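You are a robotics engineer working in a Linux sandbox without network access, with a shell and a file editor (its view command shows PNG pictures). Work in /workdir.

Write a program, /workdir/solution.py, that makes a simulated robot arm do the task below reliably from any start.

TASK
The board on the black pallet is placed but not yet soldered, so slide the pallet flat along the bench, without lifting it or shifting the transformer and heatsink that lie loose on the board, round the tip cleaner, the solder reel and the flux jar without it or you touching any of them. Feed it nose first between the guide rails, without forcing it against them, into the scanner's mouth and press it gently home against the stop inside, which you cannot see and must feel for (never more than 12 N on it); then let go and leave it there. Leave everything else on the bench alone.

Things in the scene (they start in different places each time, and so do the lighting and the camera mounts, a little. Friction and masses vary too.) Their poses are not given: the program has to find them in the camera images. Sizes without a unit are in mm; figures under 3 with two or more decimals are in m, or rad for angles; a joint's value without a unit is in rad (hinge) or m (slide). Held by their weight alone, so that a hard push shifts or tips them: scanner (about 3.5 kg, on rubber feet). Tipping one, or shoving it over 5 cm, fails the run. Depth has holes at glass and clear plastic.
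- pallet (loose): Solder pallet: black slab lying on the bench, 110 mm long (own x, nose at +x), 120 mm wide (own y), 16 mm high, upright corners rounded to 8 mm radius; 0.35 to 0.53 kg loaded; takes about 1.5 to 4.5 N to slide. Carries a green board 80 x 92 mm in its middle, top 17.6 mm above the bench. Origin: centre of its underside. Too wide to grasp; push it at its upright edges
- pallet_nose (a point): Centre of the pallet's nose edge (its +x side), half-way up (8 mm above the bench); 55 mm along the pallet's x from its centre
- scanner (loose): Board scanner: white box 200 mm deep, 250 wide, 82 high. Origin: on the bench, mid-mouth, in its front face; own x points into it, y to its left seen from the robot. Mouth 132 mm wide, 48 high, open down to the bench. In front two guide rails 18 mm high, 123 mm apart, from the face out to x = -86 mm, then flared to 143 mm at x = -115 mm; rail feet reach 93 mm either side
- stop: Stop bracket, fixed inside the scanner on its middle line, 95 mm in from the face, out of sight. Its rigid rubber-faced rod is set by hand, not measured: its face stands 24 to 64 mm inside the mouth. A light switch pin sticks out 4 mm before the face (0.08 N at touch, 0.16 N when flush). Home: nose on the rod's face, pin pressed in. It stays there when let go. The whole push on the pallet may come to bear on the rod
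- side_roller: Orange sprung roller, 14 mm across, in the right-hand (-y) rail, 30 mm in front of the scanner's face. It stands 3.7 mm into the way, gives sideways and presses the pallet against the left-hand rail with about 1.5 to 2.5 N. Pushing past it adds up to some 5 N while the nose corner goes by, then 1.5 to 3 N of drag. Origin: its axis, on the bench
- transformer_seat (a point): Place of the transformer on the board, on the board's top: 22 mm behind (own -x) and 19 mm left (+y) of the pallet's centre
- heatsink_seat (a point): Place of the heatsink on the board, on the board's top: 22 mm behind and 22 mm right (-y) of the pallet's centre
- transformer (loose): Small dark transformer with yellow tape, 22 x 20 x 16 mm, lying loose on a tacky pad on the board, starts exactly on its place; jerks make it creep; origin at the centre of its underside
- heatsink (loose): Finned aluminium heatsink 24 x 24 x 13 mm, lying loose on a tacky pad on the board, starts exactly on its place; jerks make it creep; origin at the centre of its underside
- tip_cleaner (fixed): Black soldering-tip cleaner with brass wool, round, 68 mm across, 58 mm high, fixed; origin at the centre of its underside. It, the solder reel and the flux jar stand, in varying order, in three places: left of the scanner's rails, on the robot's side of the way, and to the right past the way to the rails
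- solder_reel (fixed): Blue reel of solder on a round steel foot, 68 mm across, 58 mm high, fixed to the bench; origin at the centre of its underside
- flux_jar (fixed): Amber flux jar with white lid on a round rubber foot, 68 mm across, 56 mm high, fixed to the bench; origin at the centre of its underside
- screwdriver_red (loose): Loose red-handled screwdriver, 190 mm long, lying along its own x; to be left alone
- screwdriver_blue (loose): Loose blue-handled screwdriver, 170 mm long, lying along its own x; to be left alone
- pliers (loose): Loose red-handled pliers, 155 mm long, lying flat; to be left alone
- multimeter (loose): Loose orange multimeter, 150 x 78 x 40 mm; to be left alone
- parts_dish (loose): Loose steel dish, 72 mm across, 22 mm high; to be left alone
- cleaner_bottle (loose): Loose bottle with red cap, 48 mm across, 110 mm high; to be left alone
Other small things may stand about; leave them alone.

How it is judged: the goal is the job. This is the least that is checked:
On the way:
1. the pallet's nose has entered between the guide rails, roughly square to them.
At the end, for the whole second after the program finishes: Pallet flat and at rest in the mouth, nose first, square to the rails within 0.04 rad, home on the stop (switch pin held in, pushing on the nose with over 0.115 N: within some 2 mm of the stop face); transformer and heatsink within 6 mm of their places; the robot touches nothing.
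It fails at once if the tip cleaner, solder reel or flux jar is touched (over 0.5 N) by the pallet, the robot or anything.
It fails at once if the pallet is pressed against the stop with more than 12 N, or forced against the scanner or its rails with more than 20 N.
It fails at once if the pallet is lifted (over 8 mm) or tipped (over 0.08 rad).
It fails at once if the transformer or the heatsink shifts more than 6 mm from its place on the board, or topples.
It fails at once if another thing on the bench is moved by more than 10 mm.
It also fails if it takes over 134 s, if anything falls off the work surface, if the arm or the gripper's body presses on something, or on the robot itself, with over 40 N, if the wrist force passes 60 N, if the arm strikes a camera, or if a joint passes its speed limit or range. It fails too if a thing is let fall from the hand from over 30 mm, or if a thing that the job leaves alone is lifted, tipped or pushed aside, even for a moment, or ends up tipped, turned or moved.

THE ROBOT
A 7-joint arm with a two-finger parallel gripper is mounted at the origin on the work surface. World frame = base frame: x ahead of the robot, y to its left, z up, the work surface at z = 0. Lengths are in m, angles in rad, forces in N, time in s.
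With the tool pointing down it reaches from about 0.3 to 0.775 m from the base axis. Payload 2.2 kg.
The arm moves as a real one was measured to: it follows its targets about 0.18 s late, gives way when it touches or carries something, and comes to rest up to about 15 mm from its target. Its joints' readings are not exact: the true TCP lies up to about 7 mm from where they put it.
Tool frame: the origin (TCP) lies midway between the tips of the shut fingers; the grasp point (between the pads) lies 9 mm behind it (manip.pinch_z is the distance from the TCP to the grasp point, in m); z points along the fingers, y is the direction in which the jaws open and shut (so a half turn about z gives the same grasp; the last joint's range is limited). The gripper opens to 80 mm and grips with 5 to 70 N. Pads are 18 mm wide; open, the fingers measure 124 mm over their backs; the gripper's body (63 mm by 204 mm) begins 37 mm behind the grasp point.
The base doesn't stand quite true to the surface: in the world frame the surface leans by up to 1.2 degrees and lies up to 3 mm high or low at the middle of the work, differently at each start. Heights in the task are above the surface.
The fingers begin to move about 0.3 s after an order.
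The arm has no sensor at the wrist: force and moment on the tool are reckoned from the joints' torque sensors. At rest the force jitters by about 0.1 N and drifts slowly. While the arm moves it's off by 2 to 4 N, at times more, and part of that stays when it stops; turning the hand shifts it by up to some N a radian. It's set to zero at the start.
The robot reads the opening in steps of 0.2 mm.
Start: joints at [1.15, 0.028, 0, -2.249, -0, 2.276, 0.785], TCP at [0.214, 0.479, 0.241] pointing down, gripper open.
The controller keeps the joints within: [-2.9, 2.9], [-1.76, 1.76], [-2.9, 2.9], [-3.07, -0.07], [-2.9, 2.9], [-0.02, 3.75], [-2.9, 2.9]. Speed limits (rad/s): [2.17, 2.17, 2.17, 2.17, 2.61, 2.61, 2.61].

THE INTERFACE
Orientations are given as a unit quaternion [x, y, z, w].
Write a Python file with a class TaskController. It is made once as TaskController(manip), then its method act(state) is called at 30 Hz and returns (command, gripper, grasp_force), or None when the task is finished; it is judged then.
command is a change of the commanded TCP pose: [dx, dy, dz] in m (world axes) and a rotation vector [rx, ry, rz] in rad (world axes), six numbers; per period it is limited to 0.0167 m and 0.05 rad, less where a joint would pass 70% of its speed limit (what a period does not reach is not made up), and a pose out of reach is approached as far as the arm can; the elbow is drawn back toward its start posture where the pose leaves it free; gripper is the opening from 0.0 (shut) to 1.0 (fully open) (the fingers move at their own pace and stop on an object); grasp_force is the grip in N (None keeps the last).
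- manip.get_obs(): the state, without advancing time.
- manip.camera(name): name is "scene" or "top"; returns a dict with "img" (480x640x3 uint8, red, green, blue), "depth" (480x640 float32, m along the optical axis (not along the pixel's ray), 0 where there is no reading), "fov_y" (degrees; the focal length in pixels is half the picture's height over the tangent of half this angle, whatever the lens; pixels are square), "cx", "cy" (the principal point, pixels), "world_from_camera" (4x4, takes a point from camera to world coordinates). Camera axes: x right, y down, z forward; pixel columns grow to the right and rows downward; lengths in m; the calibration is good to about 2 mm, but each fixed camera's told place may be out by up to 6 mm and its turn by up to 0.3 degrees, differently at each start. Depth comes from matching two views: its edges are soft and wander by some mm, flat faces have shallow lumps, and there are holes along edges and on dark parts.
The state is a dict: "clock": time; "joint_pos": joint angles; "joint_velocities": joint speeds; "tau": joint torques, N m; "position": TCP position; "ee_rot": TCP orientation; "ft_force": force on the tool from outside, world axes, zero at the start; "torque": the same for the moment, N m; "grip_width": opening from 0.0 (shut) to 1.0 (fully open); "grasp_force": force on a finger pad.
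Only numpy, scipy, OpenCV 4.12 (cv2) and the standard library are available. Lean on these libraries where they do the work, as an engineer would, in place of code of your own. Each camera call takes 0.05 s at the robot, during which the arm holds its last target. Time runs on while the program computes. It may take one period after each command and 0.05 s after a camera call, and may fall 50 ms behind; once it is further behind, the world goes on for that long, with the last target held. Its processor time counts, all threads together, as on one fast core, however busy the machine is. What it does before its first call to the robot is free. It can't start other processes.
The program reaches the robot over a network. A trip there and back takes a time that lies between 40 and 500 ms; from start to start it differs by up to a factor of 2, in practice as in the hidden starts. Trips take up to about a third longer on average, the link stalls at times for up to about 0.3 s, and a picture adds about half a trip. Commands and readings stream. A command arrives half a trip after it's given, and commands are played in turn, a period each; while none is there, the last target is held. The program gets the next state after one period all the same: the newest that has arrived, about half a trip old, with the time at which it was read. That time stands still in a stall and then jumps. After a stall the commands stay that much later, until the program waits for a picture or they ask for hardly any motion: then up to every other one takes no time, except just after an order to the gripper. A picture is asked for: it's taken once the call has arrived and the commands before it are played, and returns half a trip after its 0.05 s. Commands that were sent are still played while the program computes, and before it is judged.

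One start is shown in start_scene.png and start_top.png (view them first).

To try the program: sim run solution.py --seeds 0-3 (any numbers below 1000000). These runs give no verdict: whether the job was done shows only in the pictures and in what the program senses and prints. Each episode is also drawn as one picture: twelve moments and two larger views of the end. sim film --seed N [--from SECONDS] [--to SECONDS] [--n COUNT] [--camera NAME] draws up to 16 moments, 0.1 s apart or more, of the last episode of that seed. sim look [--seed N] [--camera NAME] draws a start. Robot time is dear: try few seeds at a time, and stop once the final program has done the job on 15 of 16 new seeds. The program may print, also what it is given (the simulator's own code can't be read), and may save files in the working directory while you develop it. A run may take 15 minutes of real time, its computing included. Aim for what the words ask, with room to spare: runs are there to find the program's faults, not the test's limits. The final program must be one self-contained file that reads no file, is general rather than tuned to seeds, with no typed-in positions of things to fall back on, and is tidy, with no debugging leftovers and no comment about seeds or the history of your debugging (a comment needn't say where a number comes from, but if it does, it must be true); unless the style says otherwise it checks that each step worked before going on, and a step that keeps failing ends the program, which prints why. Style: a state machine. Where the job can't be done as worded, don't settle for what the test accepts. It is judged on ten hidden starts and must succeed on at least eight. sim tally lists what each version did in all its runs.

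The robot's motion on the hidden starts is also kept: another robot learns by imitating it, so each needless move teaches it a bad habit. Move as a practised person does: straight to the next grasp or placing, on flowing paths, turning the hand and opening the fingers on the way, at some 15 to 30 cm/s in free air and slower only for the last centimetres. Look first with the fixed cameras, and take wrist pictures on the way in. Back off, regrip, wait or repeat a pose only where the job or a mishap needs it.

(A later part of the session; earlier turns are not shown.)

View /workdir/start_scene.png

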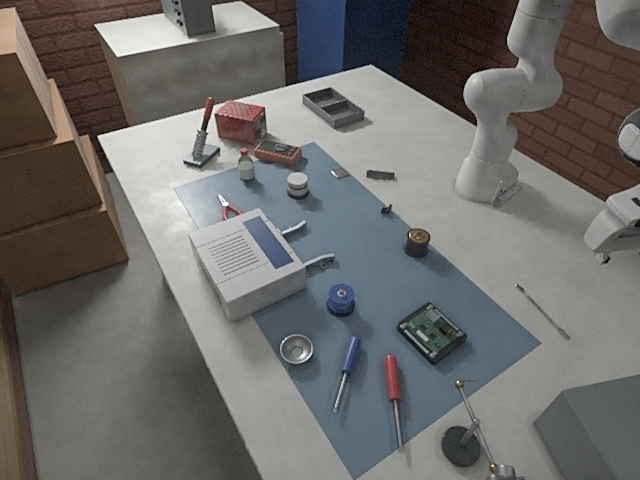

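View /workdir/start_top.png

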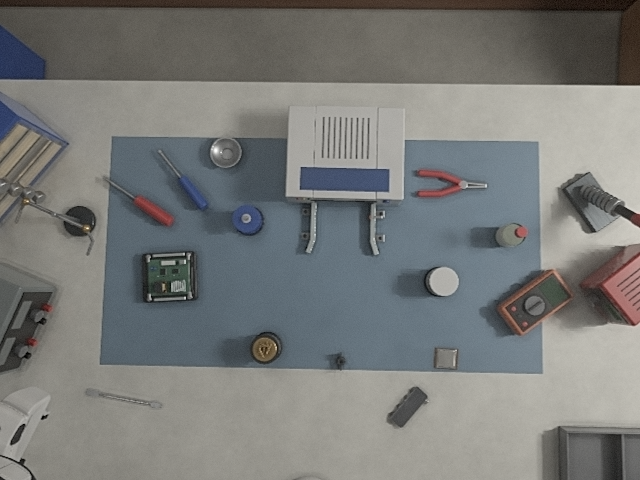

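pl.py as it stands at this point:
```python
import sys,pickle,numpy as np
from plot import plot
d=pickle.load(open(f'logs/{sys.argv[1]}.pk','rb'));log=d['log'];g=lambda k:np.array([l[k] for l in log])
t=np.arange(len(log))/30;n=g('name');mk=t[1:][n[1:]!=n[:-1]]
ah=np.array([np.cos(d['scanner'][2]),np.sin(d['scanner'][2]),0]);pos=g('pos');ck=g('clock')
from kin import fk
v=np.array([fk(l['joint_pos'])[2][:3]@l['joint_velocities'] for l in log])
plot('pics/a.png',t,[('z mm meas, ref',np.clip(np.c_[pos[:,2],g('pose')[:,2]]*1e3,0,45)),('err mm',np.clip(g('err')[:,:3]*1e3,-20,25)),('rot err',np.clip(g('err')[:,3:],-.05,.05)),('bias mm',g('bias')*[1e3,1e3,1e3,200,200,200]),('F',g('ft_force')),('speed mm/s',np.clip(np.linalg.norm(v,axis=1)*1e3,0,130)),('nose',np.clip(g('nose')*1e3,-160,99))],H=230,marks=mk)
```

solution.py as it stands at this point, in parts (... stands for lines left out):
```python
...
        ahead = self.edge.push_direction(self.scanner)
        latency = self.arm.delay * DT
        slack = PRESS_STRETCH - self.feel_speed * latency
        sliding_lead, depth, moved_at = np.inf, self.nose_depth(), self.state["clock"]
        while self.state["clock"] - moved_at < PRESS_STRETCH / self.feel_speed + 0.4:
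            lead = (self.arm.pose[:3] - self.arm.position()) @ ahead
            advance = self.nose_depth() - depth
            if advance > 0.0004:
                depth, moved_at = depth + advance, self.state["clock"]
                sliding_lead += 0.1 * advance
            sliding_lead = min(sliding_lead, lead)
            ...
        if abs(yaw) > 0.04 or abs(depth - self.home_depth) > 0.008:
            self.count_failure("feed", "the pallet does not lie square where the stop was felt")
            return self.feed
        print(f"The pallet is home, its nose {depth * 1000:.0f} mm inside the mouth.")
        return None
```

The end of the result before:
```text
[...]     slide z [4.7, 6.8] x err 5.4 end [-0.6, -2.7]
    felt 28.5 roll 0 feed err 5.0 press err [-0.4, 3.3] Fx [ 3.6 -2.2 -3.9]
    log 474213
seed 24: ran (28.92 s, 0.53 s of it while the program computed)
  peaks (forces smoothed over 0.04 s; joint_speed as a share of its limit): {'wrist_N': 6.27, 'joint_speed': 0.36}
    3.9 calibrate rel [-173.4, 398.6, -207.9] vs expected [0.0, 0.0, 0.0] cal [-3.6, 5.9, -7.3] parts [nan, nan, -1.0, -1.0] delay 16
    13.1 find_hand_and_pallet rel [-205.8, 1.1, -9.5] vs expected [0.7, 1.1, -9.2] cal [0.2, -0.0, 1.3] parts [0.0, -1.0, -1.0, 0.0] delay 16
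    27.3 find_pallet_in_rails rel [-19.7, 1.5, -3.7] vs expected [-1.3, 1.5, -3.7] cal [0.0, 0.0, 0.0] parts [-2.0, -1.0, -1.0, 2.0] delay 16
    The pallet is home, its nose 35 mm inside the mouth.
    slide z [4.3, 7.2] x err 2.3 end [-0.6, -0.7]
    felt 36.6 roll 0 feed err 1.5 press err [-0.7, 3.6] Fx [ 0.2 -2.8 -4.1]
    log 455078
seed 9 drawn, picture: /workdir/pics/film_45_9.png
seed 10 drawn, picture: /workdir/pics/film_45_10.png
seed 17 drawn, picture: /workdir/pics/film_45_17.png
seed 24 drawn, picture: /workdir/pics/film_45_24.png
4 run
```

```bash
cd /workdir; python3 pl.py 487957; cat > t13.py <<'E'
import pickle,sys,numpy as np
from solution import *
for k in sys.argv[1:]:
    d=pickle.load(open(f'logs/{k}.pk','rb'));W=d['bench'];v=View(d['pics'][0][1],W);posts=np.array(find_posts(v));log=d['log']
    e=Edge([0,1],ROLL);H=e.hand(d['route']);S=[l for l in log if l['name'] in('slide','go_behind') and l['pos'][2]<.01 and l['pos'][1]<H[3,1]]
    o=Clearance.outline(BODY_HALF,.012);body=np.vstack([np.c_[o,np.full(len(o),z)] for z in(.046,.06,.09)]);ct=[];cb=[];cp=[]
    for l in S:
        p=l['pos'];ct.append(p[0]-np.interp(-p[1],-H[:,1],H[:,0]));Rh=Rotation.from_matrix(W[:3,:3].T)*Rotation.from_quat(l['ee_rot'])*Arm.DOWN.inv();B=Rh.apply(body)+p
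        r=np.linalg.norm(B[:,None,:2]-posts,axis=-1).min(1)-.034;low=B[:,2]<.058;cb.append((r[low].min(),np.where(r<0,B[:,2]-.058,1).min()))
        yaw=Rh.as_euler('ZYX')[0]-np.pi/2;P=np.r_[p[:2]+turn([0,-.066],yaw),yaw];cp.append((box_distance(to_frame(P,posts),PALLET_HALF)-.034).min())
    print(k,'cross %.1f'%(np.abs(ct).max()*1e3),'body side/over',(np.min(cb,0)*1e3).round(1),'pallet %.1f'%(min(cp)*1e3))
E
python3 t13.py 506096 487957 474213 455078; sim film --seed 17 --from 6.8 --to 10.2 --n 6 --camera scene
```

View /workdir/pics/a.png

```text
506096 cross 3.9 body side/over [22.1  7.1] pallet 24.5
487957 cross 4.7 body side/over [19.1  7.8] pallet 24.7
474213 cross 3.3 body side/over [14.7  7. ] pallet 13.7
455078 cross 1.8 body side/over [16.9  7.2] pallet 17.5
picture: /workdir/pics/part_1_17.png
```

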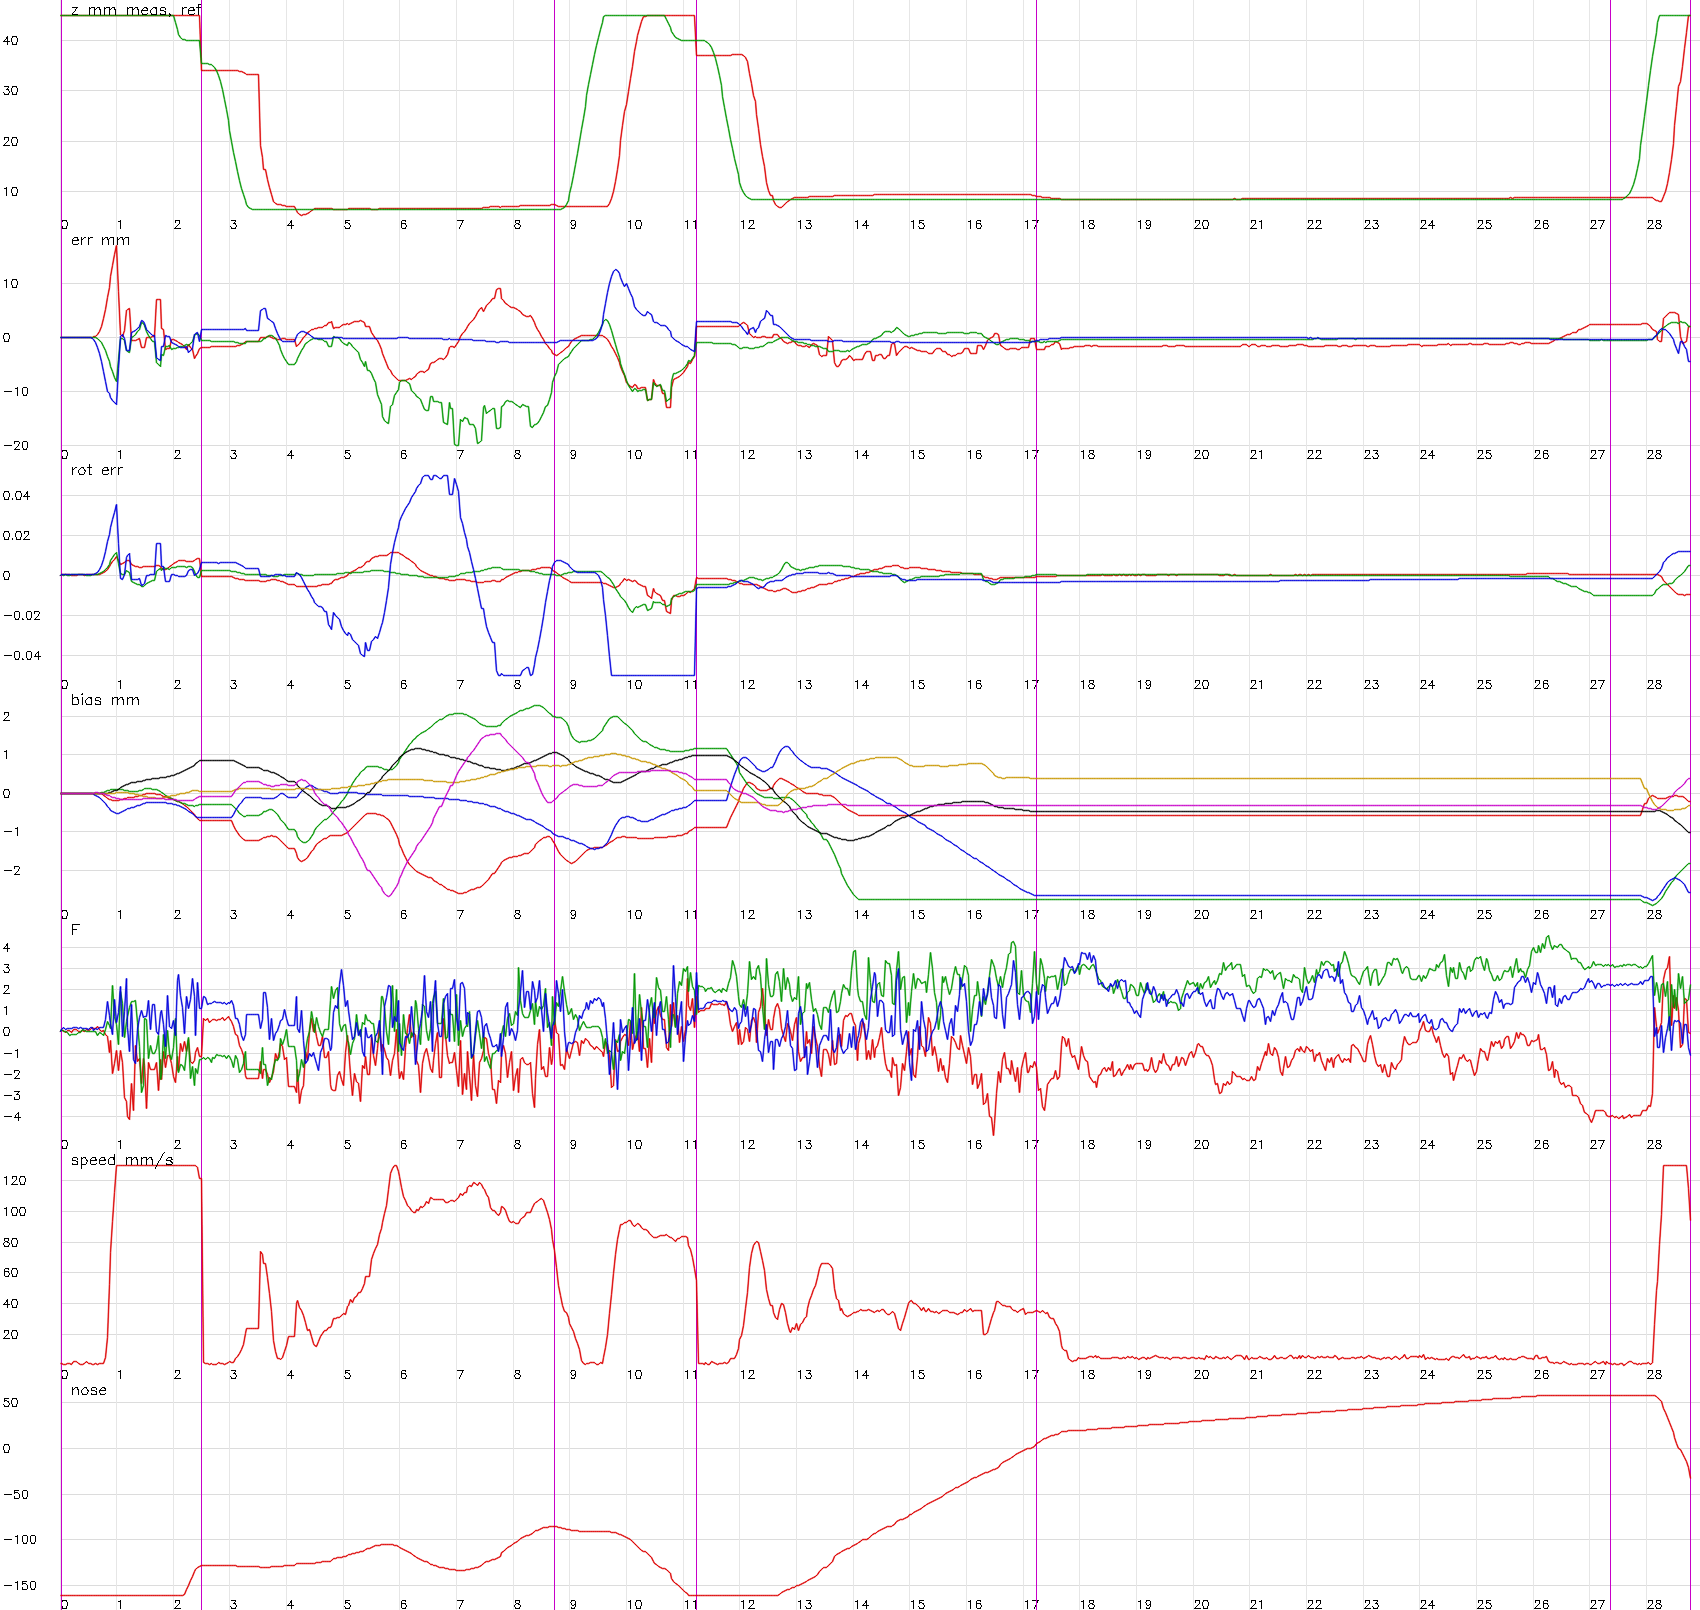

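```bash
cd /workdir; cat > ed.py <<'E'
s=open('solution.py').read()
def rep(a,b):
    global s
    assert a in s,a
    s=s.replace(a,b)
rep('''        sliding_lead, depth, moved_at = np.inf, self.nose_depth(), self.state["clock"]
        while self.state["clock"] - moved_at < PRESS_STRETCH / self.feel_speed + 0.4:
''','''        sliding_lead, depth = np.inf, self.nose_depth()
        still_for, clock = 0.0, self.state["clock"]
        while still_for < PRESS_STRETCH / self.feel_speed + 0.4:
            still_for += min(self.state["clock"] - clock, 2 * DT)       # a stall of the link does not count
            clock = self.state["clock"]
''')
rep('depth, moved_at = depth + advance, self.state["clock"]','depth, still_for = depth + advance, 0.0')
rep('''        print(f"The pallet is home, its nose {depth * 1000:.0f} mm inside the mouth.")''','''        print(f"The pallet is home: stop felt {self.home_depth * 1000:.0f} mm inside the mouth, "
              f"nose seen at {depth * 1000:.0f} mm and {abs(yaw):.3f} rad from square.")''')
open('solution.py','w').write(s)
E
python3 ed.py; cat solution.py | sed -n 1,330p
```

```bash
cd /workdir; sleep 1; sed -n '331,$p' solution.py; awk 'length>110' solution.py | wc -l
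```

```text
"""Slide a solder pallet along the bench and feed it into the board scanner.

The hand pushes with two parted fingertips, which hold the pallet square to the hand:
first on a side edge, round the obstacles to a place before the rails, then on the rear
edge, in to the stop.  The hand's body is wider than the gap between the obstacles, so
the hand is rolled a little, which lifts one end of it over them.

Things are located in the bench frame: the top camera's world frame, tilted and shifted
so that the bench is z = 0.  A planar pose is (x, y, yaw).  Units are m, rad, N and s.
"""
from collections import deque

import cv2
import numpy as np
from scipy import ndimage
from scipy.interpolate import BPoly, BSpline, CubicSpline
from scipy.optimize import least_squares
from scipy.spatial.transform import Rotation
from scipy.special import expit

cv2.setNumThreads(1)
DT = 1 / 30

# Pallet and scanner, each in its own frame.
PALLET_HALF = np.array([0.055, 0.060])
PALLET_TOP = 0.016
BAR_X = 0.0455                      # inner edges of the bright bars before and behind the board
PART_SEATS = np.array([[-0.022, 0.019], [-0.022, -0.022]])
SCANNER_HALF = np.array([0.100, 0.125])
SCANNER_TOP = 0.082
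RAIL_TOP = 0.018
RAIL_X = (-0.115, -0.086)           # tip and root of the flare
RAIL_Y = (0.0715, 0.0615)           # half the gap there
RAIL_WIDTH = 0.010
RAIL_PLAY = 0.0015                  # how far left of the middle the roller puts the pallet
ROLLER_X = -0.030
STOP_RANGE = (0.024, 0.064)
POST_RADIUS, POST_TOP = 0.034, 0.058    # tip cleaner, solder reel and flux jar

# The hand.
FINGER_REACH = 0.006                # from the TCP to the edge that the fingers push, as measured
OPENING = 0.5                       # share of the full opening
PUSH_HEIGHT = {False: 0.0085, True: 0.0065}     # of the TCP above the bench: hand level, rolled
HOVER_HEIGHT = 0.040
STANDOFF = 0.012                    # between fingers and pallet while the hand comes down
ROLL = 0.15
BODY_HALF = np.array([0.030, 0.103])
BODY_ABOVE_TCP = (0.046, 0.090)

# The dark round cap on top of the wrist, by which the camera locates the hand.
CAP_RADIUS = 0.033
CAP_ABOVE_TCP = 0.297
CAP_SLOPE = 0.15

# The job.
STAGING_X = -0.207                  # the pallet's centre before the rails, in the scanner's frame
FREE_SPEED, SLIDE_SPEED, FEED_SPEED, TOUCH_SPEED = 0.28, 0.12, 0.035, 0.025
LEAST_SLIDING_FORCE = 2.0
PRESS_STRETCH = 0.0036              # of the arm at the stop, beyond that of sliding: 2 to 3 N
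SETTLING_PERIODS = 5                # for the hand to come to rest before a picture
MAX_TRIES = 3


class StepFailed(Exception):
    """A step did not work; the message says why."""


# ---------------------------------------------------------------- planar geometry

def wrap(angle):
    return (angle + np.pi) % (2 * np.pi) - np.pi


def turn(points, angle):
    x, y = np.moveaxis(np.asarray(points, float), -1, 0)
    c, s = np.cos(angle), np.sin(angle)
    return np.stack([c * x - s * y, s * x + c * y], -1)


def from_frame(pose, points):
    return pose[..., :2] + turn(points, pose[..., 2])


def to_frame(pose, points):
    return turn(points - pose[:2], -pose[2])


def relative(frame, pose):
    return np.r_[to_frame(frame, pose[:2]), wrap(pose[2] - frame[2])]


def box_distance(points, half):
    """Signed distance to a centred rectangle, negative inside."""
    d = np.abs(points) - half
    return np.linalg.norm(np.maximum(d, 0), axis=-1) + np.minimum(d.max(-1), 0)


def bounding_rectangle(points):
    """Pose and side lengths of the least rectangle round the points."""
    centre, size, degrees = cv2.minAreaRect((points * 1000).astype(np.float32))
    return np.r_[np.array(centre) / 1000, np.radians(degrees)], np.array(size) / 1000


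def quarter_turns(pose):
    return [np.r_[pose[:2], wrap(pose[2] + k * np.pi / 2)] for k in range(4)]


# ---------------------------------------------------------------- seeing

class View:
    """A picture from the top camera, with every pixel placed in the bench frame."""

    def __init__(self, picture, world_from_bench=None):
        self.colour = picture["img"].astype(np.float32)
        self.grey = cv2.cvtColor(self.colour, cv2.COLOR_RGB2GRAY)
        depth = picture["depth"]
        self.valid = depth > 0
        rows, cols = np.indices(depth.shape, dtype=np.float32)
        self.focal = depth.shape[0] / 2 / np.tan(np.radians(picture["fov_y"]) / 2)
        self.centre = np.array([picture["cx"], picture["cy"]])
        rays = np.dstack([(np.dstack([cols, rows]) - self.centre) / self.focal, np.ones_like(rows)])
        camera = picture["world_from_camera"]
        if world_from_bench is None:
            points = (rays * depth[..., None])[::4, ::4][self.valid[::4, ::4]]
            world_from_bench = self.fit_bench(points @ camera[:3, :3].T + camera[:3, 3])
        self.world_from_bench = world_from_bench
        camera = np.linalg.inv(world_from_bench) @ camera
        self.axes, self.eye = camera[:3, :3], camera[:3, 3]
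        self.rays = rays @ self.axes.T
        self.points = self.eye + self.rays * depth[..., None]
        self.height = np.where(self.valid, self.points[..., 2], 0.0)

    @staticmethod
    def fit_bench(points):
        reach = np.hypot(points[:, 0], points[:, 1])
        points = points[(np.abs(points[:, 2]) < 0.025) & (reach > 0.25) & (reach < 0.8)]
        if len(points) < 1000:
            raise StepFailed("the bench is not in the picture")
        terms = np.c_[points[:, :2], np.ones(len(points))]
        keep = np.ones(len(points), bool)
        for band in (0.008, 0.005, 0.003, 0.003):
            plane = np.linalg.lstsq(terms[keep], points[keep, 2], rcond=None)[0]
            keep = np.abs(points[:, 2] - terms @ plane) < band
        frame = np.eye(4)
        frame[:3, :3] = Rotation.from_rotvec([plane[1], -plane[0], 0]).as_matrix()
        frame[2, 3] = plane[2]
        return frame

    def on_level(self, mask, height):
        """Where the rays of the chosen pixels cross a level plane."""
        rays = self.rays[mask]
        return self.eye[:2] + rays[:, :2] * ((height - self.eye[2]) / rays[:, 2:])

    def near(self, centre, height, radius):
        """Pixels whose rays cross a level plane close to a point."""
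        scale = (height - self.eye[2]) / self.rays[..., 2]
        dx = self.eye[0] + self.rays[..., 0] * scale - centre[0]
        dy = self.eye[1] + self.rays[..., 1] * scale - centre[1]
        return dx * dx + dy * dy < radius ** 2

    def blobs(self, mask, least_pixels):
        labels, _ = ndimage.label(cv2.morphologyEx(mask.astype(np.uint8), cv2.MORPH_CLOSE,
                                                   np.ones((3, 3), np.uint8)))
        sizes = np.bincount(labels.ravel())
        return [(labels == k) & mask for k in np.flatnonzero(sizes >= least_pixels) if k]

    def taller_than(self, height):
        """Pixels on or next to something above a height."""
        return cv2.dilate((self.height > height).astype(np.uint8), np.ones((5, 5), np.uint8))

    def pixels(self, points):
        """Columns and rows at which points are seen."""
        local = (points - self.eye) @ self.axes
        pixels = (self.focal * local[..., :2] / local[..., 2:] + self.centre).astype(np.float32)
        return pixels[..., 0].copy(), pixels[..., 1].copy()


def fit_edges(view, pose, edges, top, brighter_outside):
    """Refine an upright thing's pose on the steps in brightness along its straight edges.

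    Each edge is (one end, other end, outward normal, height of its foot) in the thing's frame.
    """
    points, normals, feet = [], [], []
    for start, end, normal, foot in edges:
        count = round(np.linalg.norm(np.subtract(end, start)) / 0.003)
        points.extend(np.linspace(start, end, count))
        normals.extend([normal] * count)
        feet.extend([foot] * count)
    points, normals, feet = np.array(points), np.array(normals), np.array(feet)
    steps = np.linspace(-0.006, 0.006, 49)
    probes = from_frame(pose, points[:, None] + normals[:, None] * steps[:, None])
    # A side that faces the camera shows its foot, any other its top edge.
    faces_eye = np.sum((to_frame(pose, view.eye[:2]) - points) * normals, axis=1) > 0
    level = np.broadcast_to(np.where(faces_eye, feet, top)[:, None], probes.shape[:2])
    cols, rows = view.pixels(np.dstack([probes, level]))
    grey = np.sqrt(np.maximum(cv2.remap(view.grey, cols, rows, cv2.INTER_CUBIC), 1))
    rise = ndimage.gaussian_filter1d(grey if brighter_outside else -grey, 3, order=1)
    best = rise.argmax(1)
    hidden = cv2.remap(view.taller_than(top + 0.026), cols, rows, cv2.INTER_NEAREST).any(1)
    seen = ~hidden & (best > 0) & (best < len(steps) - 1) & (rise.max(1) > 0.04)
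    found, points, normals = probes[np.arange(len(best)), best][seen], points[seen], normals[seen]
    if np.abs(normals).sum(0).min() < 10:
        raise StepFailed("too little of an outline shows")
    weight = np.where(faces_eye & (feet < top), 0.4, 1.0)[seen]
    fit = least_squares(lambda x: weight * np.sum((to_frame(x, found) - points) * normals, axis=1),
                        pose, loss="cauchy", f_scale=0.001, x_scale=[1, 1, 15])
    if np.median(np.abs(fit.fun)) > 0.002:
        raise StepFailed("an outline does not have the shape it should")
    return fit.x


def fit_pallet(view, pose):
    """Refine a rough pallet pose on what shows of it: first its height, then its dark outline."""
    mask = view.near(pose[:2], PALLET_TOP, 0.11) & view.valid & (view.taller_than(0.042) == 0)
    xy, height = view.points[mask][::2, :2], np.minimum(view.height[mask][::2], PALLET_TOP)
    pose = least_squares(
        lambda x: PALLET_TOP * expit(-box_distance(to_frame(x, xy), PALLET_HALF) / 0.003) - height,
        pose, loss="soft_l1", f_scale=0.004, x_scale=[1, 1, 15], max_nfev=20).x
    edges = [(n * PALLET_HALF - 0.046 * n[::-1], n * PALLET_HALF + 0.046 * n[::-1], n, 0)
             for n in np.array([[1, 0], [0, 1], [-1, 0], [0, -1]])]
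    edges += [((sign * BAR_X, -0.032), (sign * BAR_X, 0.032), (sign, 0), PALLET_TOP) for sign in (1, -1)]
    for _ in range(2):
        pose = fit_edges(view, pose, edges, PALLET_TOP, brighter_outside=True)
    return pose


def find_pallet(view):
    """The pallet is the low slab with most green on it; the tall parts are at its rear."""
    red, green, blue = np.moveaxis(view.colour, -1, 0)
    is_green = green > np.maximum(red, blue) + 4
    slabs = []
    for blob in view.blobs((view.height > 0.010) & (view.height < 0.042), 1500):
        pose, size = bounding_rectangle(view.points[blob][:, :2])
        if np.all(np.abs(size - PALLET_HALF.sum()) < 0.025):
            slabs.append(((is_green & blob).sum(), pose, blob))
    if not slabs:
        raise StepFailed("the pallet is not in the picture")
    _, pose, blob = max(slabs, key=lambda slab: slab[0])
    tall = view.points[blob & (view.height > 0.026)][:, :2]
    if len(tall) < 20:
        raise StepFailed("the transformer and heatsink are not on the board")
    return fit_pallet(view, min(quarter_turns(pose), key=lambda p: to_frame(p, tall)[:, 0].mean()))


def locate_parts(view, pallet):
    """Centres of the transformer and heatsink in the pallet's frame (nan if hidden).

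    Each shows as a square patch without green on the board.
    """
    cell, side = 0.001, 23
    span = np.arange(-20, 21) * cell
    grid = np.dstack(np.meshgrid(span, span, indexing="ij"))
    red, green, blue = np.moveaxis(view.colour, -1, 0)
    greenness = green - (red + blue) / 2
    centres = np.full((2, 2), np.nan)
    for k, seat in enumerate(PART_SEATS):
        cols, rows = view.pixels(np.dstack([from_frame(pallet, seat + grid), np.full(grid.shape[:2], 0.025)]))
        if not cv2.remap(view.taller_than(0.042), cols, rows, cv2.INTER_NEAREST)[3:-3, 3:-3].any():
            score = ndimage.uniform_filter(cv2.remap(greenness, cols, rows, cv2.INTER_LINEAR), side)
            inner = np.s_[side // 2:-(side // 2), side // 2:-(side // 2)]
            centres[k] = seat + grid[inner].reshape(-1, 2)[score[inner].argmin()]
    return centres


def find_scanner(view):
    """The scanner is the box of the right size; its rails show which side is the front."""
    for blob in view.blobs(np.abs(view.height - SCANNER_TOP) < 0.010, 5000):
        box, size = bounding_rectangle(view.on_level(blob, SCANNER_TOP))
        if np.all(np.abs(np.sort(size) - 2 * SCANNER_HALF) < 0.02):
            break
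    else:
        raise StepFailed("the scanner is not in the picture")
    filled = ndimage.binary_fill_holes(blob)
    rim = view.on_level(filled & ~ndimage.binary_erosion(filled), SCANNER_TOP)
    low = view.near(box[:2], RAIL_TOP, 0.25) & view.valid & (view.height < 0.03)
    xy, height = view.on_level(low, RAIL_TOP), view.height[low]

    def off_rail(pose):
        x, y = to_frame(pose, xy).T
        across = np.abs(y) - np.interp(x, RAIL_X, RAIL_Y) - RAIL_WIDTH / 2
        return np.where((x > RAIL_X[0] + 0.004) & (x < -0.012), across, 1.0)

    def mouth(centre):
        return np.r_[from_frame(centre, [-SCANNER_HALF[0], 0]), centre[2]]

    def rail_evidence(centre):
        return np.sum((np.abs(off_rail(mouth(centre))) < 0.005) & (height > 0.008))

    box = max(quarter_turns(box), key=rail_evidence)
    if rail_evidence(box) < 100:
        raise StepFailed("the scanner's rails are not in the picture")
    fit = least_squares(lambda x: box_distance(to_frame(x[:3], rim), SCANNER_HALF + x[3]),
                        np.r_[box, 0], loss="soft_l1", f_scale=0.001)
    depth, side = 2 * SCANNER_HALF[0], SCANNER_HALF[1]
    edges = [((depth, 0.01 - side), (depth, side - 0.01), (1, 0), 0)]
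    for sign in (1, -1):
        edges += [((0.01, sign * side), (depth - 0.01, sign * side), (0, sign), 0),
                  ((0, sign * 0.075), (0, sign * (side - 0.005)), (-1, 0), 0)]
    return fit_edges(view, mouth(fit.x[:3]), edges, SCANNER_TOP, brighter_outside=False)


def find_posts(view):
    """Centres of the round obstacles."""
    posts = []
    for blob in view.blobs(view.height > 0.040, 300):
        centre, size = bounding_rectangle(view.points[blob][:, :2])
        if np.all(np.abs(size - 0.062) < 0.014) and np.percentile(view.height[blob], 90) < POST_TOP + 0.008:
            posts.append(view.points[blob][:, :2].mean(0))
    if len(posts) < 3:
        raise StepFailed("cannot find the tip cleaner, solder reel and flux jar")
    return posts


def locate_cap(view, expected, axis, outward):
    """Centre of the wrist cap; it slopes down in the direction `outward`."""
    region = view.near(expected[:2], expected[2], CAP_RADIUS + 0.02)
    level = (view.points - expected) @ axis
    wrist = region & view.valid & (np.abs(level) < 0.03)
    if wrist.sum() < 400:
        raise StepFailed("the wrist is not in the picture")
    grey = view.grey
    threshold, _ = cv2.threshold(grey[wrist].astype(np.uint8), 0, 1, cv2.THRESH_OTSU)
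    dark = max(view.blobs(wrist & (grey <= threshold), 1), key=np.sum)
    cap = ndimage.binary_fill_holes(dark | (region & ~view.valid & (grey <= threshold)))
    rim = cap & ndimage.binary_dilation(~cap & (grey > threshold))
    normal = axis + CAP_SLOPE * outward
    plane = np.array([outward, np.cross(axis, outward)])
    centre = view.points[dark].mean(0)
    for _ in range(2):
        middle = dark & (np.linalg.norm(view.points - centre, axis=-1) < 0.018)
```

```text
        if middle.sum() < 80 or rim.sum() < 40:
            raise StepFailed("cannot make out the cap on the wrist")
        centre = centre + axis * np.median((view.points[middle] - centre) @ normal)
        rays = view.rays[rim]
        along = ((centre - 0.003 * axis - view.eye) @ normal) / (rays @ normal)
        ring = (view.eye + rays * along[:, None] - centre) @ plane.T
        fit = least_squares(lambda x: np.linalg.norm(ring - x[:2], axis=1) - x[2],
                            [0, 0, CAP_RADIUS], loss="cauchy", f_scale=0.001).x
        centre = centre + fit[:2] @ plane - axis * CAP_SLOPE * fit[0]
    if abs(fit[2] - CAP_RADIUS) > 0.004:
        raise StepFailed("cannot make out the cap on the wrist")
    return centre


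# ---------------------------------------------------------------- planning
# A hand pose is (x, y, z, yaw, pitch, roll); with all angles zero the hand points down
# and its jaws open along y.  A positive roll lifts the +y end of its body.

class Edge:
    """An edge of the pallet, given by its outward normal, and how the hand stands at it."""

    def __init__(self, normal, roll):
        self.normal, self.roll = np.array(normal, float), roll
        self.depth = np.abs(self.normal) @ PALLET_HALF
        self.height = PUSH_HEIGHT[roll != 0]
        self.hand_yaw = abs(normal[1]) * np.pi / 2

    def hand(self, pallet, gap=0.0, height=None):
        """Hand pose(s) with the fingers `gap` from this edge of the pallet pose(s)."""
        xy = from_frame(pallet, self.normal * (self.depth + FINGER_REACH + gap))
        rest = np.broadcast_arrays(height or self.height, pallet[..., 2] + self.hand_yaw, 0.0, self.roll)
        return np.concatenate([xy, np.stack(rest, -1)], -1)

    def push_direction(self, pallet):
        return np.r_[turn(-self.normal, pallet[2]), 0]


class Clearance:
    """Distance from the pallet and the hand's body to whatever else stands on the bench."""

    CELL, CORNER, SHAPE = 0.002, np.array([0.0, -0.7]), (450, 700)
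    LEVELS = np.array([0.007, 0.030, POST_TOP])

    def __init__(self, view, pallet, posts):
        height = cv2.medianBlur(view.height.astype(np.float32), 3)
        solid = view.valid & (height > self.LEVELS[0]) & (height < 0.2)
        xy, height = view.points[solid][:, :2], height[solid]
        cells = np.round((xy - self.CORNER) / self.CELL).astype(int)
        keep = np.all((cells >= 0) & (cells < self.SHAPE), axis=1)
        keep &= box_distance(to_frame(pallet, xy), PALLET_HALF) > 0.010
        for post in posts:
            keep &= np.linalg.norm(xy - post, axis=1) > POST_RADIUS + 0.010
        self.maps = []
        for level in self.LEVELS:
            free = np.ones(self.SHAPE, np.uint8)
            free[tuple(cells[keep & (height > level)].T)] = 0
            self.maps.append(cv2.distanceTransform(free, cv2.DIST_L2, cv2.DIST_MASK_PRECISE) * self.CELL)
        self.posts = np.array(posts)

    def distance(self, points, layer):
        cells = np.moveaxis((points - self.CORNER) / self.CELL, -1, 0)
        distance = ndimage.map_coordinates(self.maps[layer], cells, float, order=1, mode="nearest")
        if self.LEVELS[layer] < POST_TOP:
            to_posts = np.linalg.norm(points[..., None, :] - self.posts, axis=-1).min(-1)
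            distance = np.minimum(distance, to_posts - POST_RADIUS)
        return distance

    @staticmethod
    def outline(half, radius):
        """Points round a rectangle with rounded corners."""
        angles = np.linspace(0, np.pi / 2, 3)
        inner = half - radius
        quarter = np.vstack([inner + radius * np.c_[np.cos(angles), np.sin(angles)],
                             [[half[0], y] for y in np.linspace(0, inner[1], 7)[:-1]],
                             [[x, half[1]] for x in np.linspace(0, inner[0], 3)[:-1]]])
        return np.unique(np.vstack([quarter * sign for sign in ([1, 1], [1, -1], [-1, 1], [-1, -1])]), axis=0)

    def of_pallet(self):
        """A function that gives the clearance at each of a row of pallet poses."""
        outline = self.outline(PALLET_HALF, 0.008)
        return lambda poses: self.distance(from_frame(poses[:, None], outline), 0).min(1)

    def of_hand(self, edge):
        """The same for the hand's body while it pushes at `edge`."""
        outline = self.outline(BODY_HALF, 0.012)
        body = np.vstack([np.c_[outline, np.full(len(outline), z)] for z in BODY_ABOVE_TCP])
        body = Rotation.from_euler("x", edge.roll).apply(body)
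        layers = np.searchsorted(self.LEVELS, body[:, 2] + edge.height - 0.005) - 1

        def clearance(poses):
            points = from_frame(edge.hand(poses)[:, None, [0, 1, 3]], body[:, :2])
            return np.min([self.distance(points[:, layers == k], k).min(1) for k in np.unique(layers)], 0)

        return clearance


def plan_slide(start, scanner, edge, clearance):
    """Pallet poses from `start` to the place before the rails, for a push at a side edge.

    The pallet stays square on both fingers while the line of the push passes between
    them, which limits how sharply the path may turn or run askew.
    """
    gyration_squared = 0.004
    u = np.linspace(0, 1, 41)
    basis = BSpline.design_matrix(u, np.r_[0, 0, 0, np.linspace(0, 1, 4), 1, 1, 1], 3).toarray()
    local = relative(scanner, start)
    of_pallet, of_hand = clearance.of_pallet(), clearance.of_hand(edge)

    def path(x):
        along = basis @ np.r_[local[0], x[:5]]
        yaw = basis @ np.r_[local[2], x[5:]]
        return np.c_[from_frame(scanner, np.c_[along, local[1] * (1 - u)]), yaw + scanner[2]]

    def strain(poses):
        """How askew each step is, and how far off the fingers' middle its push must act."""
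        step = np.diff(poses, axis=0)
        ahead = turn(-edge.normal, poses[:-1, 2] + step[:, 2] / 2)
        forward = np.sum(step[:, :2] * ahead, axis=1)
        skew = np.sum(step[:, :2] * turn(ahead, np.pi / 2), axis=1) / forward
        return skew, gyration_squared * step[:, 2] / forward + edge.depth * skew

    def cost(x):
        poses = path(x)
        skew, lever = strain(poses)
        return np.r_[skew / 0.3, lever / 0.02, np.diff(lever) / 0.004,
                     np.maximum(np.abs(lever) - 0.015, 0) / 0.002,
                     np.maximum(np.abs(skew) - 0.25, 0) / 0.03,
                     np.maximum(0.030 - of_pallet(poses), 0) / 0.004,
                     np.maximum(0.030 - of_hand(poses), 0) / 0.004,
                     (x[4] - STAGING_X) / 0.004, x[9] / 0.008]

    guess = np.r_[np.linspace(local[0], STAGING_X, 6)[1:], np.linspace(local[2], 0, 6)[1:]]
    poses = path(least_squares(cost, guess, x_scale=np.repeat([0.01, 0.1], 5), ftol=1e-3, max_nfev=25).x)
    poses = CubicSpline(u, poses)(np.linspace(0, 1, 200))
    room = min(of_pallet(poses).min(), of_hand(poses).min())
    if room < 0.002:
        raise StepFailed("no clear way for the pallet and the hand to the rails")
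    return poses


def plan_feed(start, scanner):
    """Pallet poses that line it up by the root of the flares and end just short of any stop."""
    x, y, yaw = relative(scanner, start)
    lined_up, short_of_stop = RAIL_X[1] - PALLET_HALF[0], STOP_RANGE[0] - 0.006 - PALLET_HALF[0]
    if x > short_of_stop - 0.005:
        along = np.linspace(x - 0.007, x - 0.004, 200)
    else:
        along = np.linspace(x, short_of_stop, 200)
    left = np.clip((lined_up - along) / max(lined_up - x, 0.01), 0, 1)
    left = ndimage.uniform_filter1d(left, 13, mode="nearest")
    across = y * left + RAIL_PLAY * (1 - left)
    return np.c_[from_frame(scanner, np.c_[along, across]), scanner[2] + yaw * left]


def choose_rear_edge(pallet, scanner, clearance):
    """The hand pushes level unless a roll gives its body more room."""
    poses = plan_feed(pallet, scanner)
    poses = np.vstack([np.r_[from_frame(pallet, [-0.02, 0]), pallet[2]], poses])
    edges = [Edge([-1, 0], roll) for roll in (0, ROLL, -ROLL)]
    room = [min(clearance.of_hand(edge)(poses).min(), 0.025) for edge in edges]
    if max(room) < 0.002:
        raise StepFailed("no room for the hand behind the pallet")
    return edges[np.argmax(room)]


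def curve(*control):
    """Hand poses along a Bezier curve."""
    return BPoly(np.array(control)[:, None], [0, 1])(np.linspace(0, 1, 100))


def raised(pose, height):
    return np.r_[pose[:2], height, pose[3:]]


def timed(path, speed, end_speed=0.0, acceleration=0.5):
    """One hand pose per period along a path, from rest, within a speed limit for each pose."""
    metric = np.array([1, 1, 1, 0.24, 0.24, 0.24])
    distance = np.r_[0, np.cumsum(np.linalg.norm(np.diff(path, axis=0) * metric, axis=1) + 1e-9)]
    s = np.linspace(0, distance[-1], 500)
    squared = np.interp(s, distance, np.broadcast_to(speed, len(path))) ** 2
    squared[0], squared[-1] = 0, end_speed ** 2
    gain = 2 * acceleration * s
    squared = np.minimum(np.minimum.accumulate(squared - gain) + gain,
                         np.minimum.accumulate((squared + gain)[::-1])[::-1] - gain)
    v = np.sqrt(np.maximum(squared, 0))
    t = np.r_[0, np.cumsum(2 * np.diff(s) / (v[1:] + v[:-1]))]
    at = np.interp(np.arange(-4 * DT, t[-1] + (0 if end_speed else 5 * DT), DT), t, s)
    poses = np.column_stack([np.interp(at, distance, column) for column in path.T])
    poses = ndimage.gaussian_filter1d(poses, 2, axis=0, mode="nearest", radius=4)
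    return poses[:-4] if end_speed else poses


# ---------------------------------------------------------------- moving

class Arm:
    """Turns wanted hand poses in the bench frame into commands.

    The arm acts like a damped spring with dry friction in its joints.  The stretch that the
    motion and the push need is fed forward; what error remains is learnt from the late readings.
    """

    LINKS = [(0, 0.333, 0), (0, 0, -1), (0, 0.316, 1), (0.0825, 0, 1), (-0.0825, 0.384, -1),
             (0, 0, 1), (0.088, 0, 1)]      # a, d, twist in quarter turns
    FLANGE, TCP = 0.107, 0.2192             # along the last joint's axis
    # Fitted to recorded moves: a share in each joint and a share at the flange.
    STIFFNESS = np.array([25, 26, 25, 22, 21, 20, 7.3]), np.repeat([380, 16], 3)
    DAMPING = np.array([4.6, 5.8, 3.9, 5.3, 3.4, 2.0, 1.1]), np.repeat([36, 2.4], 3)
    INERTIA = np.array([0.5, 0.7, 0.1, 0.0, 0.1, 0.05, 0.1]), np.repeat([4.2, 0], 3)
    FRICTION = np.array([0.58, 1.15, 0.52, 1.15, 0.52, 0.40, 0.43])
    FRICTION_OFFSET = np.array([0, -0.15, 0, -0.26, 0, -0.04, -0.15])
    ELBOW_RETURN = 0.065                    # share of the third joint's angle per period
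    DOWN = Rotation.from_euler("x", np.pi)
    # The directions in which errors are corrected.
    ALL, HEIGHT_AND_TILT, NONE = np.ones(6), np.array([0, 0, 1, 1, 1, 0]), np.zeros(6)

    def __init__(self, state, world_from_bench):
        self.state = state
        self.tilt = Rotation.from_matrix(world_from_bench[:3, :3])
        self.origin = world_from_bench[:3, 3].copy()
        self.target = self.wanted = (state["position"], Rotation.from_quat(state["ee_rot"]))
        self.pose = np.r_[self.position(),
                          (self.tilt.inv() * self.wanted[1] * self.DOWN.inv()).as_euler("ZYX")]
        self.joints = np.array(state["joint_pos"])
        self.speeds, self.accelerations = np.zeros(7), np.zeros(7)
        self.slip, self.load = np.zeros(7), np.zeros(3)
        self.twist, self.bias = np.zeros(6), np.zeros(6)
        self.history = deque([(*self.wanted, self.twist, self.bias, self.ALL)] * 40, maxlen=40)
        self.delays = deque([12], maxlen=40)
        self.error = np.zeros(6)
        self.clock = state["clock"]

    @property
    def delay(self):
        """Periods from a command to the reading that shows it."""
        return int(np.median(self.delays))

    def position(self):
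        return self.tilt.inv().apply(self.state["position"] - self.origin)

    def force(self):
        return self.tilt.inv().apply(self.state["ft_force"])

    def calibrate(self, view):
        """Shift the bench frame so that the readings put the hand where the camera sees it."""
        hand = self.tilt.inv() * Rotation.from_quat(self.state["ee_rot"])
        axis = hand.apply([0, 0, -1])
        angle = self.state["joint_pos"][6] - np.pi / 4
        expected = self.position() + CAP_ABOVE_TCP * axis
        shift = locate_cap(view, expected, axis, hand.apply([np.cos(angle), -np.sin(angle), 0])) - expected
        self.origin -= self.tilt.apply(shift)
        self.pose = self.pose + np.r_[shift, 0, 0, 0]

    def paused(self, state):
        """The arm has held its last target while a picture was taken."""
        self.state = state
        self.joints = np.array(state["joint_pos"])
        self.history.extend([(*self.wanted, self.twist, self.bias, self.NONE)] * self.history.maxlen)

    def jacobians(self):
        """For the TCP and for the flange."""
        frame, origins, axes = np.eye(4), [], []
        for (a, d, sin_twist), angle in zip(self.LINKS, self.joints):
            cos_twist, c, s = 1 - abs(sin_twist), np.cos(angle), np.sin(angle)
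            frame = frame @ [[c, -s, 0, a],
                             [s * cos_twist, c * cos_twist, -sin_twist, -d * sin_twist],
                             [s * sin_twist, c * sin_twist, cos_twist, d * cos_twist],
                             [0, 0, 0, 1]]
            origins.append(frame[:3, 3])
            axes.append(frame[:3, 2])
        origins, axes = np.array(origins), np.array(axes)
        return [np.vstack([np.cross(axes, origins[-1] + reach * axes[-1] - origins).T, axes.T])
                for reach in (self.TCP, self.FLANGE)]

    def stretch(self, move):
        """How far the target must lead the hand for it to make this move."""
        tcp, flange = self.jacobians()
        elbow = -self.ELBOW_RETURN * self.joints * np.eye(7)[2]
        change = elbow + np.linalg.pinv(tcp) @ (move - tcp @ elbow)
        self.joints = self.joints + change
        self.accelerations += 0.4 * ((change / DT - self.speeds) / DT - self.accelerations)
        self.speeds = change / DT
        self.slip = np.clip(self.slip + np.clip(change / 0.001, -0.4, 0.4), -1, 1)
        stiffness, damping, inertia = (np.diag(joint) + flange.T @ (end[:, None] * flange)
                                       for joint, end in (self.STIFFNESS, self.DAMPING, self.INERTIA))
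        torque = (inertia @ self.accelerations + damping @ self.speeds + self.FRICTION * self.slip
                  + self.FRICTION_OFFSET + tcp[:3].T @ self.load)
        return tcp @ np.linalg.solve(stiffness, torque)

    def learn(self, touching, correct):
        if self.state["clock"] <= self.clock:
            return
        self.clock = self.state["clock"]
        here = self.state["position"]
        ago = np.argmin([np.linalg.norm(past[0] - here) for past in reversed(self.history)])
        if not touching and np.linalg.norm(self.history[-1 - ago][2][:3]) > 0.12:
            self.delays.append(ago)
        position, rotation, twist, bias, corrected = self.history[-1 - self.delay]
        self.error = np.r_[position - here, (rotation * Rotation.from_quat(self.state["ee_rot"]).inv()).as_rotvec()]
        # Error along a quick motion may be mere timing, so it is left out.
        weighted = twist * np.repeat([1, 0.04], 3)
        error = self.error - twist * (weighted @ self.error) / (weighted @ twist + 0.015 ** 2)
        gain = DT / 0.5 / (1 + (weighted @ twist) / 0.15 ** 2)
        limit = np.repeat([0.012, 0.05], 3)
        self.bias = np.clip(self.bias + gain * (bias + error - self.bias) * correct * corrected, -limit, limit)

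    def step(self, pose, push=None, correct=ALL):
        """The command for the next pose; `push` is the direction in which the pallet is pushed, if it is."""
        self.learn(push is not None, correct)
        position = self.origin + self.tilt.apply(pose[:3])
        rotation = self.tilt * Rotation.from_euler("ZYX", pose[3:]) * self.DOWN
        move = np.r_[position - self.wanted[0], (rotation * self.wanted[1].inv()).as_rotvec()]
        self.pose, self.wanted = pose, (position, rotation)
        self.twist = move / DT
        self.history.append((position, rotation, self.twist, self.bias, correct))
        self.load += 0.15 * ((0 if push is None else LEAST_SLIDING_FORCE * push) - self.load)
        lead = self.stretch(move) + self.bias

        shift = position + lead[:3] - self.target[0]
        swing = (Rotation.from_rotvec(lead[3:]) * rotation * self.target[1].inv()).as_rotvec()
        command = np.r_[shift, swing] / max(1, np.linalg.norm(shift) / 0.016, np.linalg.norm(swing) / 0.048)
        self.target = (self.target[0] + command[:3], Rotation.from_rotvec(command[3:]) * self.target[1])
        return command


# ---------------------------------------------------------------- the job

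class TaskController:
    """A state machine: each state yields commands and returns the next state (None: finished).

    survey -> reach_side -> slide -> go_behind -> feed -> press_home -> let_go
    go_behind leads back to reach_side if the pallet is off the rails' line, and feed and
    press_home lead to back_off, and so to another try, if the pallet sticks on the way in.
    """

    def __init__(self, manip):
        self.manip = manip
        self.state = self.arm = None
        self.tries = {}
        self.commands = self.run()

    def act(self, state):
        self.state = state
        if self.arm:
            self.arm.state = state
        command = next(self.commands, None)
        return None if command is None else (command, OPENING, None)

    def run(self):
        state = self.survey
        try:
            while state:
                state = yield from state()
        except StepFailed as reason:
            print(f"Stopped in {state.__name__}: {reason}.")

    # ---- helpers

    def count_failure(self, step, reason):
        self.tries[step] = self.tries.get(step, 0) + 1
        if self.tries[step] >= MAX_TRIES:
            raise StepFailed(f"{reason} ({MAX_TRIES} tries)")
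        print(f"Trying again: {reason}.")

    def look(self, measure):
        """Take a picture and measure in it, again if that fails."""
        while True:
            picture = self.manip.camera("top")
            self.state = self.manip.get_obs()
            if self.arm:
                self.arm.paused(self.state)
            try:
                return measure(View(picture, self.bench if self.arm else None))
            except StepFailed as reason:
                self.count_failure(measure.__name__, str(reason))

    def move(self, path, speed=FREE_SPEED):
        for pose in timed(path, speed):
            yield self.arm.step(pose)
        for _ in range(SETTLING_PERIODS):
            yield self.arm.step(self.arm.pose)

    def lift_off(self):
        """Control poses that take the fingers off the pallet and above it."""
        back = self.arm.pose - np.r_[0.012 * self.edge.push_direction(self.pallet), 0, 0, 0]
        return [self.arm.pose, back, raised(back, 0.07)]

    def push(self, poses, speed, end_speed=0.0):
        """Hand poses that come down beside the edge, meet it gently and drive the pallet
        through `poses`; with each, the pallet pose it belongs to, or None before contact."""
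        edge = self.edge
        beside = edge.hand(poses[0], STANDOFF)
        way_in = curve(self.arm.pose, raised(beside, self.arm.pose[2]), beside, beside,
                       edge.hand(poses[0], STANDOFF / 2))
        hands = edge.hand(poses)
        travelled = np.linalg.norm(poses[:, :2] - poses[0, :2], axis=1)
        limits = np.r_[np.linspace(0.09, TOUCH_SPEED, len(way_in)),
                       np.minimum(speed, np.sqrt(TOUCH_SPEED ** 2 + 0.25 * np.maximum(travelled - 0.004, 0)))]
        ahead = edge.push_direction(poses[0])
        for pose in timed(np.vstack([way_in, hands]), limits, end_speed, acceleration=0.25):
            touching = (pose[:3] - hands[0, :3]) @ ahead > 0 and pose[2] < PALLET_TOP
            yield pose, poses[np.argmin(np.linalg.norm(hands[:, :2] - pose[:2], axis=1))] if touching else None

    def nose_depth(self):
        """How far the nose is inside the scanner's face while the fingers push at the rear."""
        return to_frame(self.scanner, self.arm.position()[:2])[0] + FINGER_REACH + 2 * PALLET_HALF[0]

    def check_parts(self, view):
        shifts = np.linalg.norm(locate_parts(view, self.pallet) - PART_SEATS, axis=1)
        if np.any(shifts > 0.006):
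            raise StepFailed("the transformer or the heatsink has left its place")

    # ---- states

    def survey(self):
        def find_things(view):
            self.bench = view.world_from_bench
            self.pallet, self.scanner = find_pallet(view), find_scanner(view)
            self.clearance = Clearance(view, self.pallet, find_posts(view))

        self.look(find_things)
        if abs(relative(self.scanner, self.pallet)[2]) > 0.7:
            raise StepFailed("the pallet's nose points too far from the scanner's heading")
        self.arm = Arm(self.state, self.bench)
        yield self.arm.step(self.arm.pose)
        return self.reach_side

    def reach_side(self):
        """Plan the slide, bring the hand over the edge to be pushed and see where the hand is."""
        self.edge = Edge([0, np.sign(relative(self.scanner, self.pallet)[1])], ROLL)
        self.route = plan_slide(self.pallet, self.scanner, self.edge, self.clearance)
        start, hover = self.arm.pose, self.edge.hand(self.pallet, 0.003, HOVER_HEIGHT)
        yield from self.move(curve(start, raised(start, max(start[2] - 0.03, 0.09)), raised(hover, 0.11), hover))
        self.look(self.arm.calibrate)
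        return self.slide

    def slide(self):
        resting = self.arm.force()
        remaining = np.linalg.norm(self.route[:, :2] - self.route[-1, :2], axis=1)
        for pose, pallet in self.push(self.route, np.minimum(SLIDE_SPEED, 0.03 + 2.5 * remaining)):
            yield self.arm.step(pose, None if pallet is None else self.edge.push_direction(pallet))
            if np.linalg.norm(self.arm.force() - resting) > 20:
                yield from self.move(curve(*self.lift_off()))
                raise StepFailed("the hand or the pallet has run into something")
        self.pallet = self.route[-1]
        for _ in range(3):
            yield self.arm.step(self.arm.pose, self.edge.push_direction(self.pallet))
        return self.go_behind

    def go_behind(self):
        """Swing over the rear corner to the rear edge, and see whether the slide has worked."""
        def find_hand_and_pallet(view):
            self.arm.calibrate(view)
            self.pallet = fit_pallet(view, self.pallet)
            self.check_parts(view)

        departure = self.lift_off()
        self.edge = choose_rear_edge(self.pallet, self.scanner, self.clearance)
        hover = self.edge.hand(self.pallet, STANDOFF + 0.008, HOVER_HEIGHT)
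        yield from self.move(curve(*departure, raised(hover, 0.06), hover))
        self.look(find_hand_and_pallet)
        x, y, yaw = relative(self.scanner, self.pallet)
        run_up = RAIL_X[1] - PALLET_HALF[0] - x
        if abs(yaw) > 0.3:
            raise StepFailed("the pallet has turned away from the rails")
        if abs(y) > 0.005 + 0.15 * max(run_up, 0):
            self.count_failure("slide", f"the pallet lies {abs(y) * 1000:.0f} mm off the rails' line")
            return self.reach_side
        return self.feed

    def feed(self):
        """Push the pallet between the rails and past the roller, nearly to the nearest stop."""
        poses = plan_feed(self.pallet, self.scanner)
        nose = to_frame(self.scanner, poses[:, :2])[:, 0] + PALLET_HALF[0]
        # The target runs on for as long as the news of the stop is under way.
        self.feel_speed = min(0.7 * PRESS_STRETCH / (max(self.arm.delay, 1) * DT), 0.008)
        speed = np.minimum(np.interp(nose, [RAIL_X[0] - 0.015, RAIL_X[0]], [0.06, FEED_SPEED]),
                           self.feel_speed + 4 * (nose[-1] - nose))
        ahead, resting = self.edge.push_direction(self.scanner), self.arm.force()
        for pose, pallet in self.push(poses, speed, self.feel_speed):
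            if pallet is None:
                yield self.arm.step(pose)
                continue
            # Once the rails steer the pallet, the hand must not fight them.
            in_rails = to_frame(self.scanner, pallet[:2])[0] + PALLET_HALF[0] > RAIL_X[1]
            yield self.arm.step(pose, ahead, Arm.HEIGHT_AND_TILT if in_rails else Arm.ALL)
            # Lag alone may be a stall of the link, and force alone may be noise.
            most_lag, most_force = (0.014, 11) if self.nose_depth() > ROLLER_X - 0.015 else (0.008, 7)
            if self.arm.error[:3] @ ahead > most_lag and (resting - self.arm.force()) @ ahead > most_force:
                self.count_failure("feed", "the pallet sticks in the rails")
                return self.back_off
        return self.press_home

    def press_home(self):
        """Creep on until the hand stands still although its target is well ahead of it.

        The target is never let further ahead of the hand than it is in free sliding plus
        PRESS_STRETCH, which bounds the force on the stop however late the readings come.
        """
        ahead = self.edge.push_direction(self.scanner)
        latency = self.arm.delay * DT
        slack = PRESS_STRETCH - self.feel_speed * latency
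        sliding_lead, depth = np.inf, self.nose_depth()
        still_for, clock = 0.0, self.state["clock"]
        while still_for < PRESS_STRETCH / self.feel_speed + 0.4:
            still_for += min(self.state["clock"] - clock, 2 * DT)       # a stall of the link does not count
            clock = self.state["clock"]
            lead = (self.arm.pose[:3] - self.arm.position()) @ ahead
            advance = self.nose_depth() - depth
            if advance > 0.0004:
                depth, still_for = depth + advance, 0.0
                sliding_lead += 0.1 * advance
            sliding_lead = min(sliding_lead, lead)
            if depth > STOP_RANGE[1] + 0.012:
                yield from self.withdraw()
                raise StepFailed("there is no stop where it should be")
            step = np.clip(sliding_lead + slack - lead, 0, self.feel_speed * DT)
            yield self.arm.step(self.arm.pose + np.r_[ahead * step, 0, 0, 0], ahead, Arm.NONE)
        if depth < STOP_RANGE[0] - 0.006:
            self.count_failure("feed", "the pallet sticks short of the stop")
            return self.back_off
        self.home_depth = depth
        return self.let_go

    def withdraw(self):
        """Draw the hand back out of the camera's way and find the pallet again."""
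        def find_pallet_in_rails(view):
            self.pallet = fit_pallet(view, self.pallet)
            x = relative(self.scanner, self.pallet)[0]
            if x + PALLET_HALF[0] > ROLLER_X:       # the side edges seen there are the rails' own
                self.pallet[:2] = from_frame(self.scanner, [x, RAIL_PLAY])
            self.check_parts(view)

        centre = from_frame(self.scanner, [self.nose_depth() - PALLET_HALF[0], 0])
        self.pallet = np.r_[centre, self.scanner[2]]
        start = self.arm.pose
        yield from self.move(curve(start, self.edge.hand(self.pallet, 0.03),
                                   self.edge.hand(self.pallet, 0.09, 0.05)))
        self.look(find_pallet_in_rails)

    def back_off(self):
        yield from self.withdraw()
        return self.feed

    def let_go(self):
        yield from self.withdraw()
        x, _, yaw = relative(self.scanner, self.pallet)
        depth = x + PALLET_HALF[0]
        if abs(yaw) > 0.04 or abs(depth - self.home_depth) > 0.008:
            self.count_failure("feed", "the pallet does not lie square where the stop was felt")
            return self.feed
        print(f"The pallet is home: stop felt {self.home_depth * 1000:.0f} mm inside the mouth, "
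              f"nose seen at {depth * 1000:.0f} mm and {abs(yaw):.3f} rad from square.")
        return None
4
```

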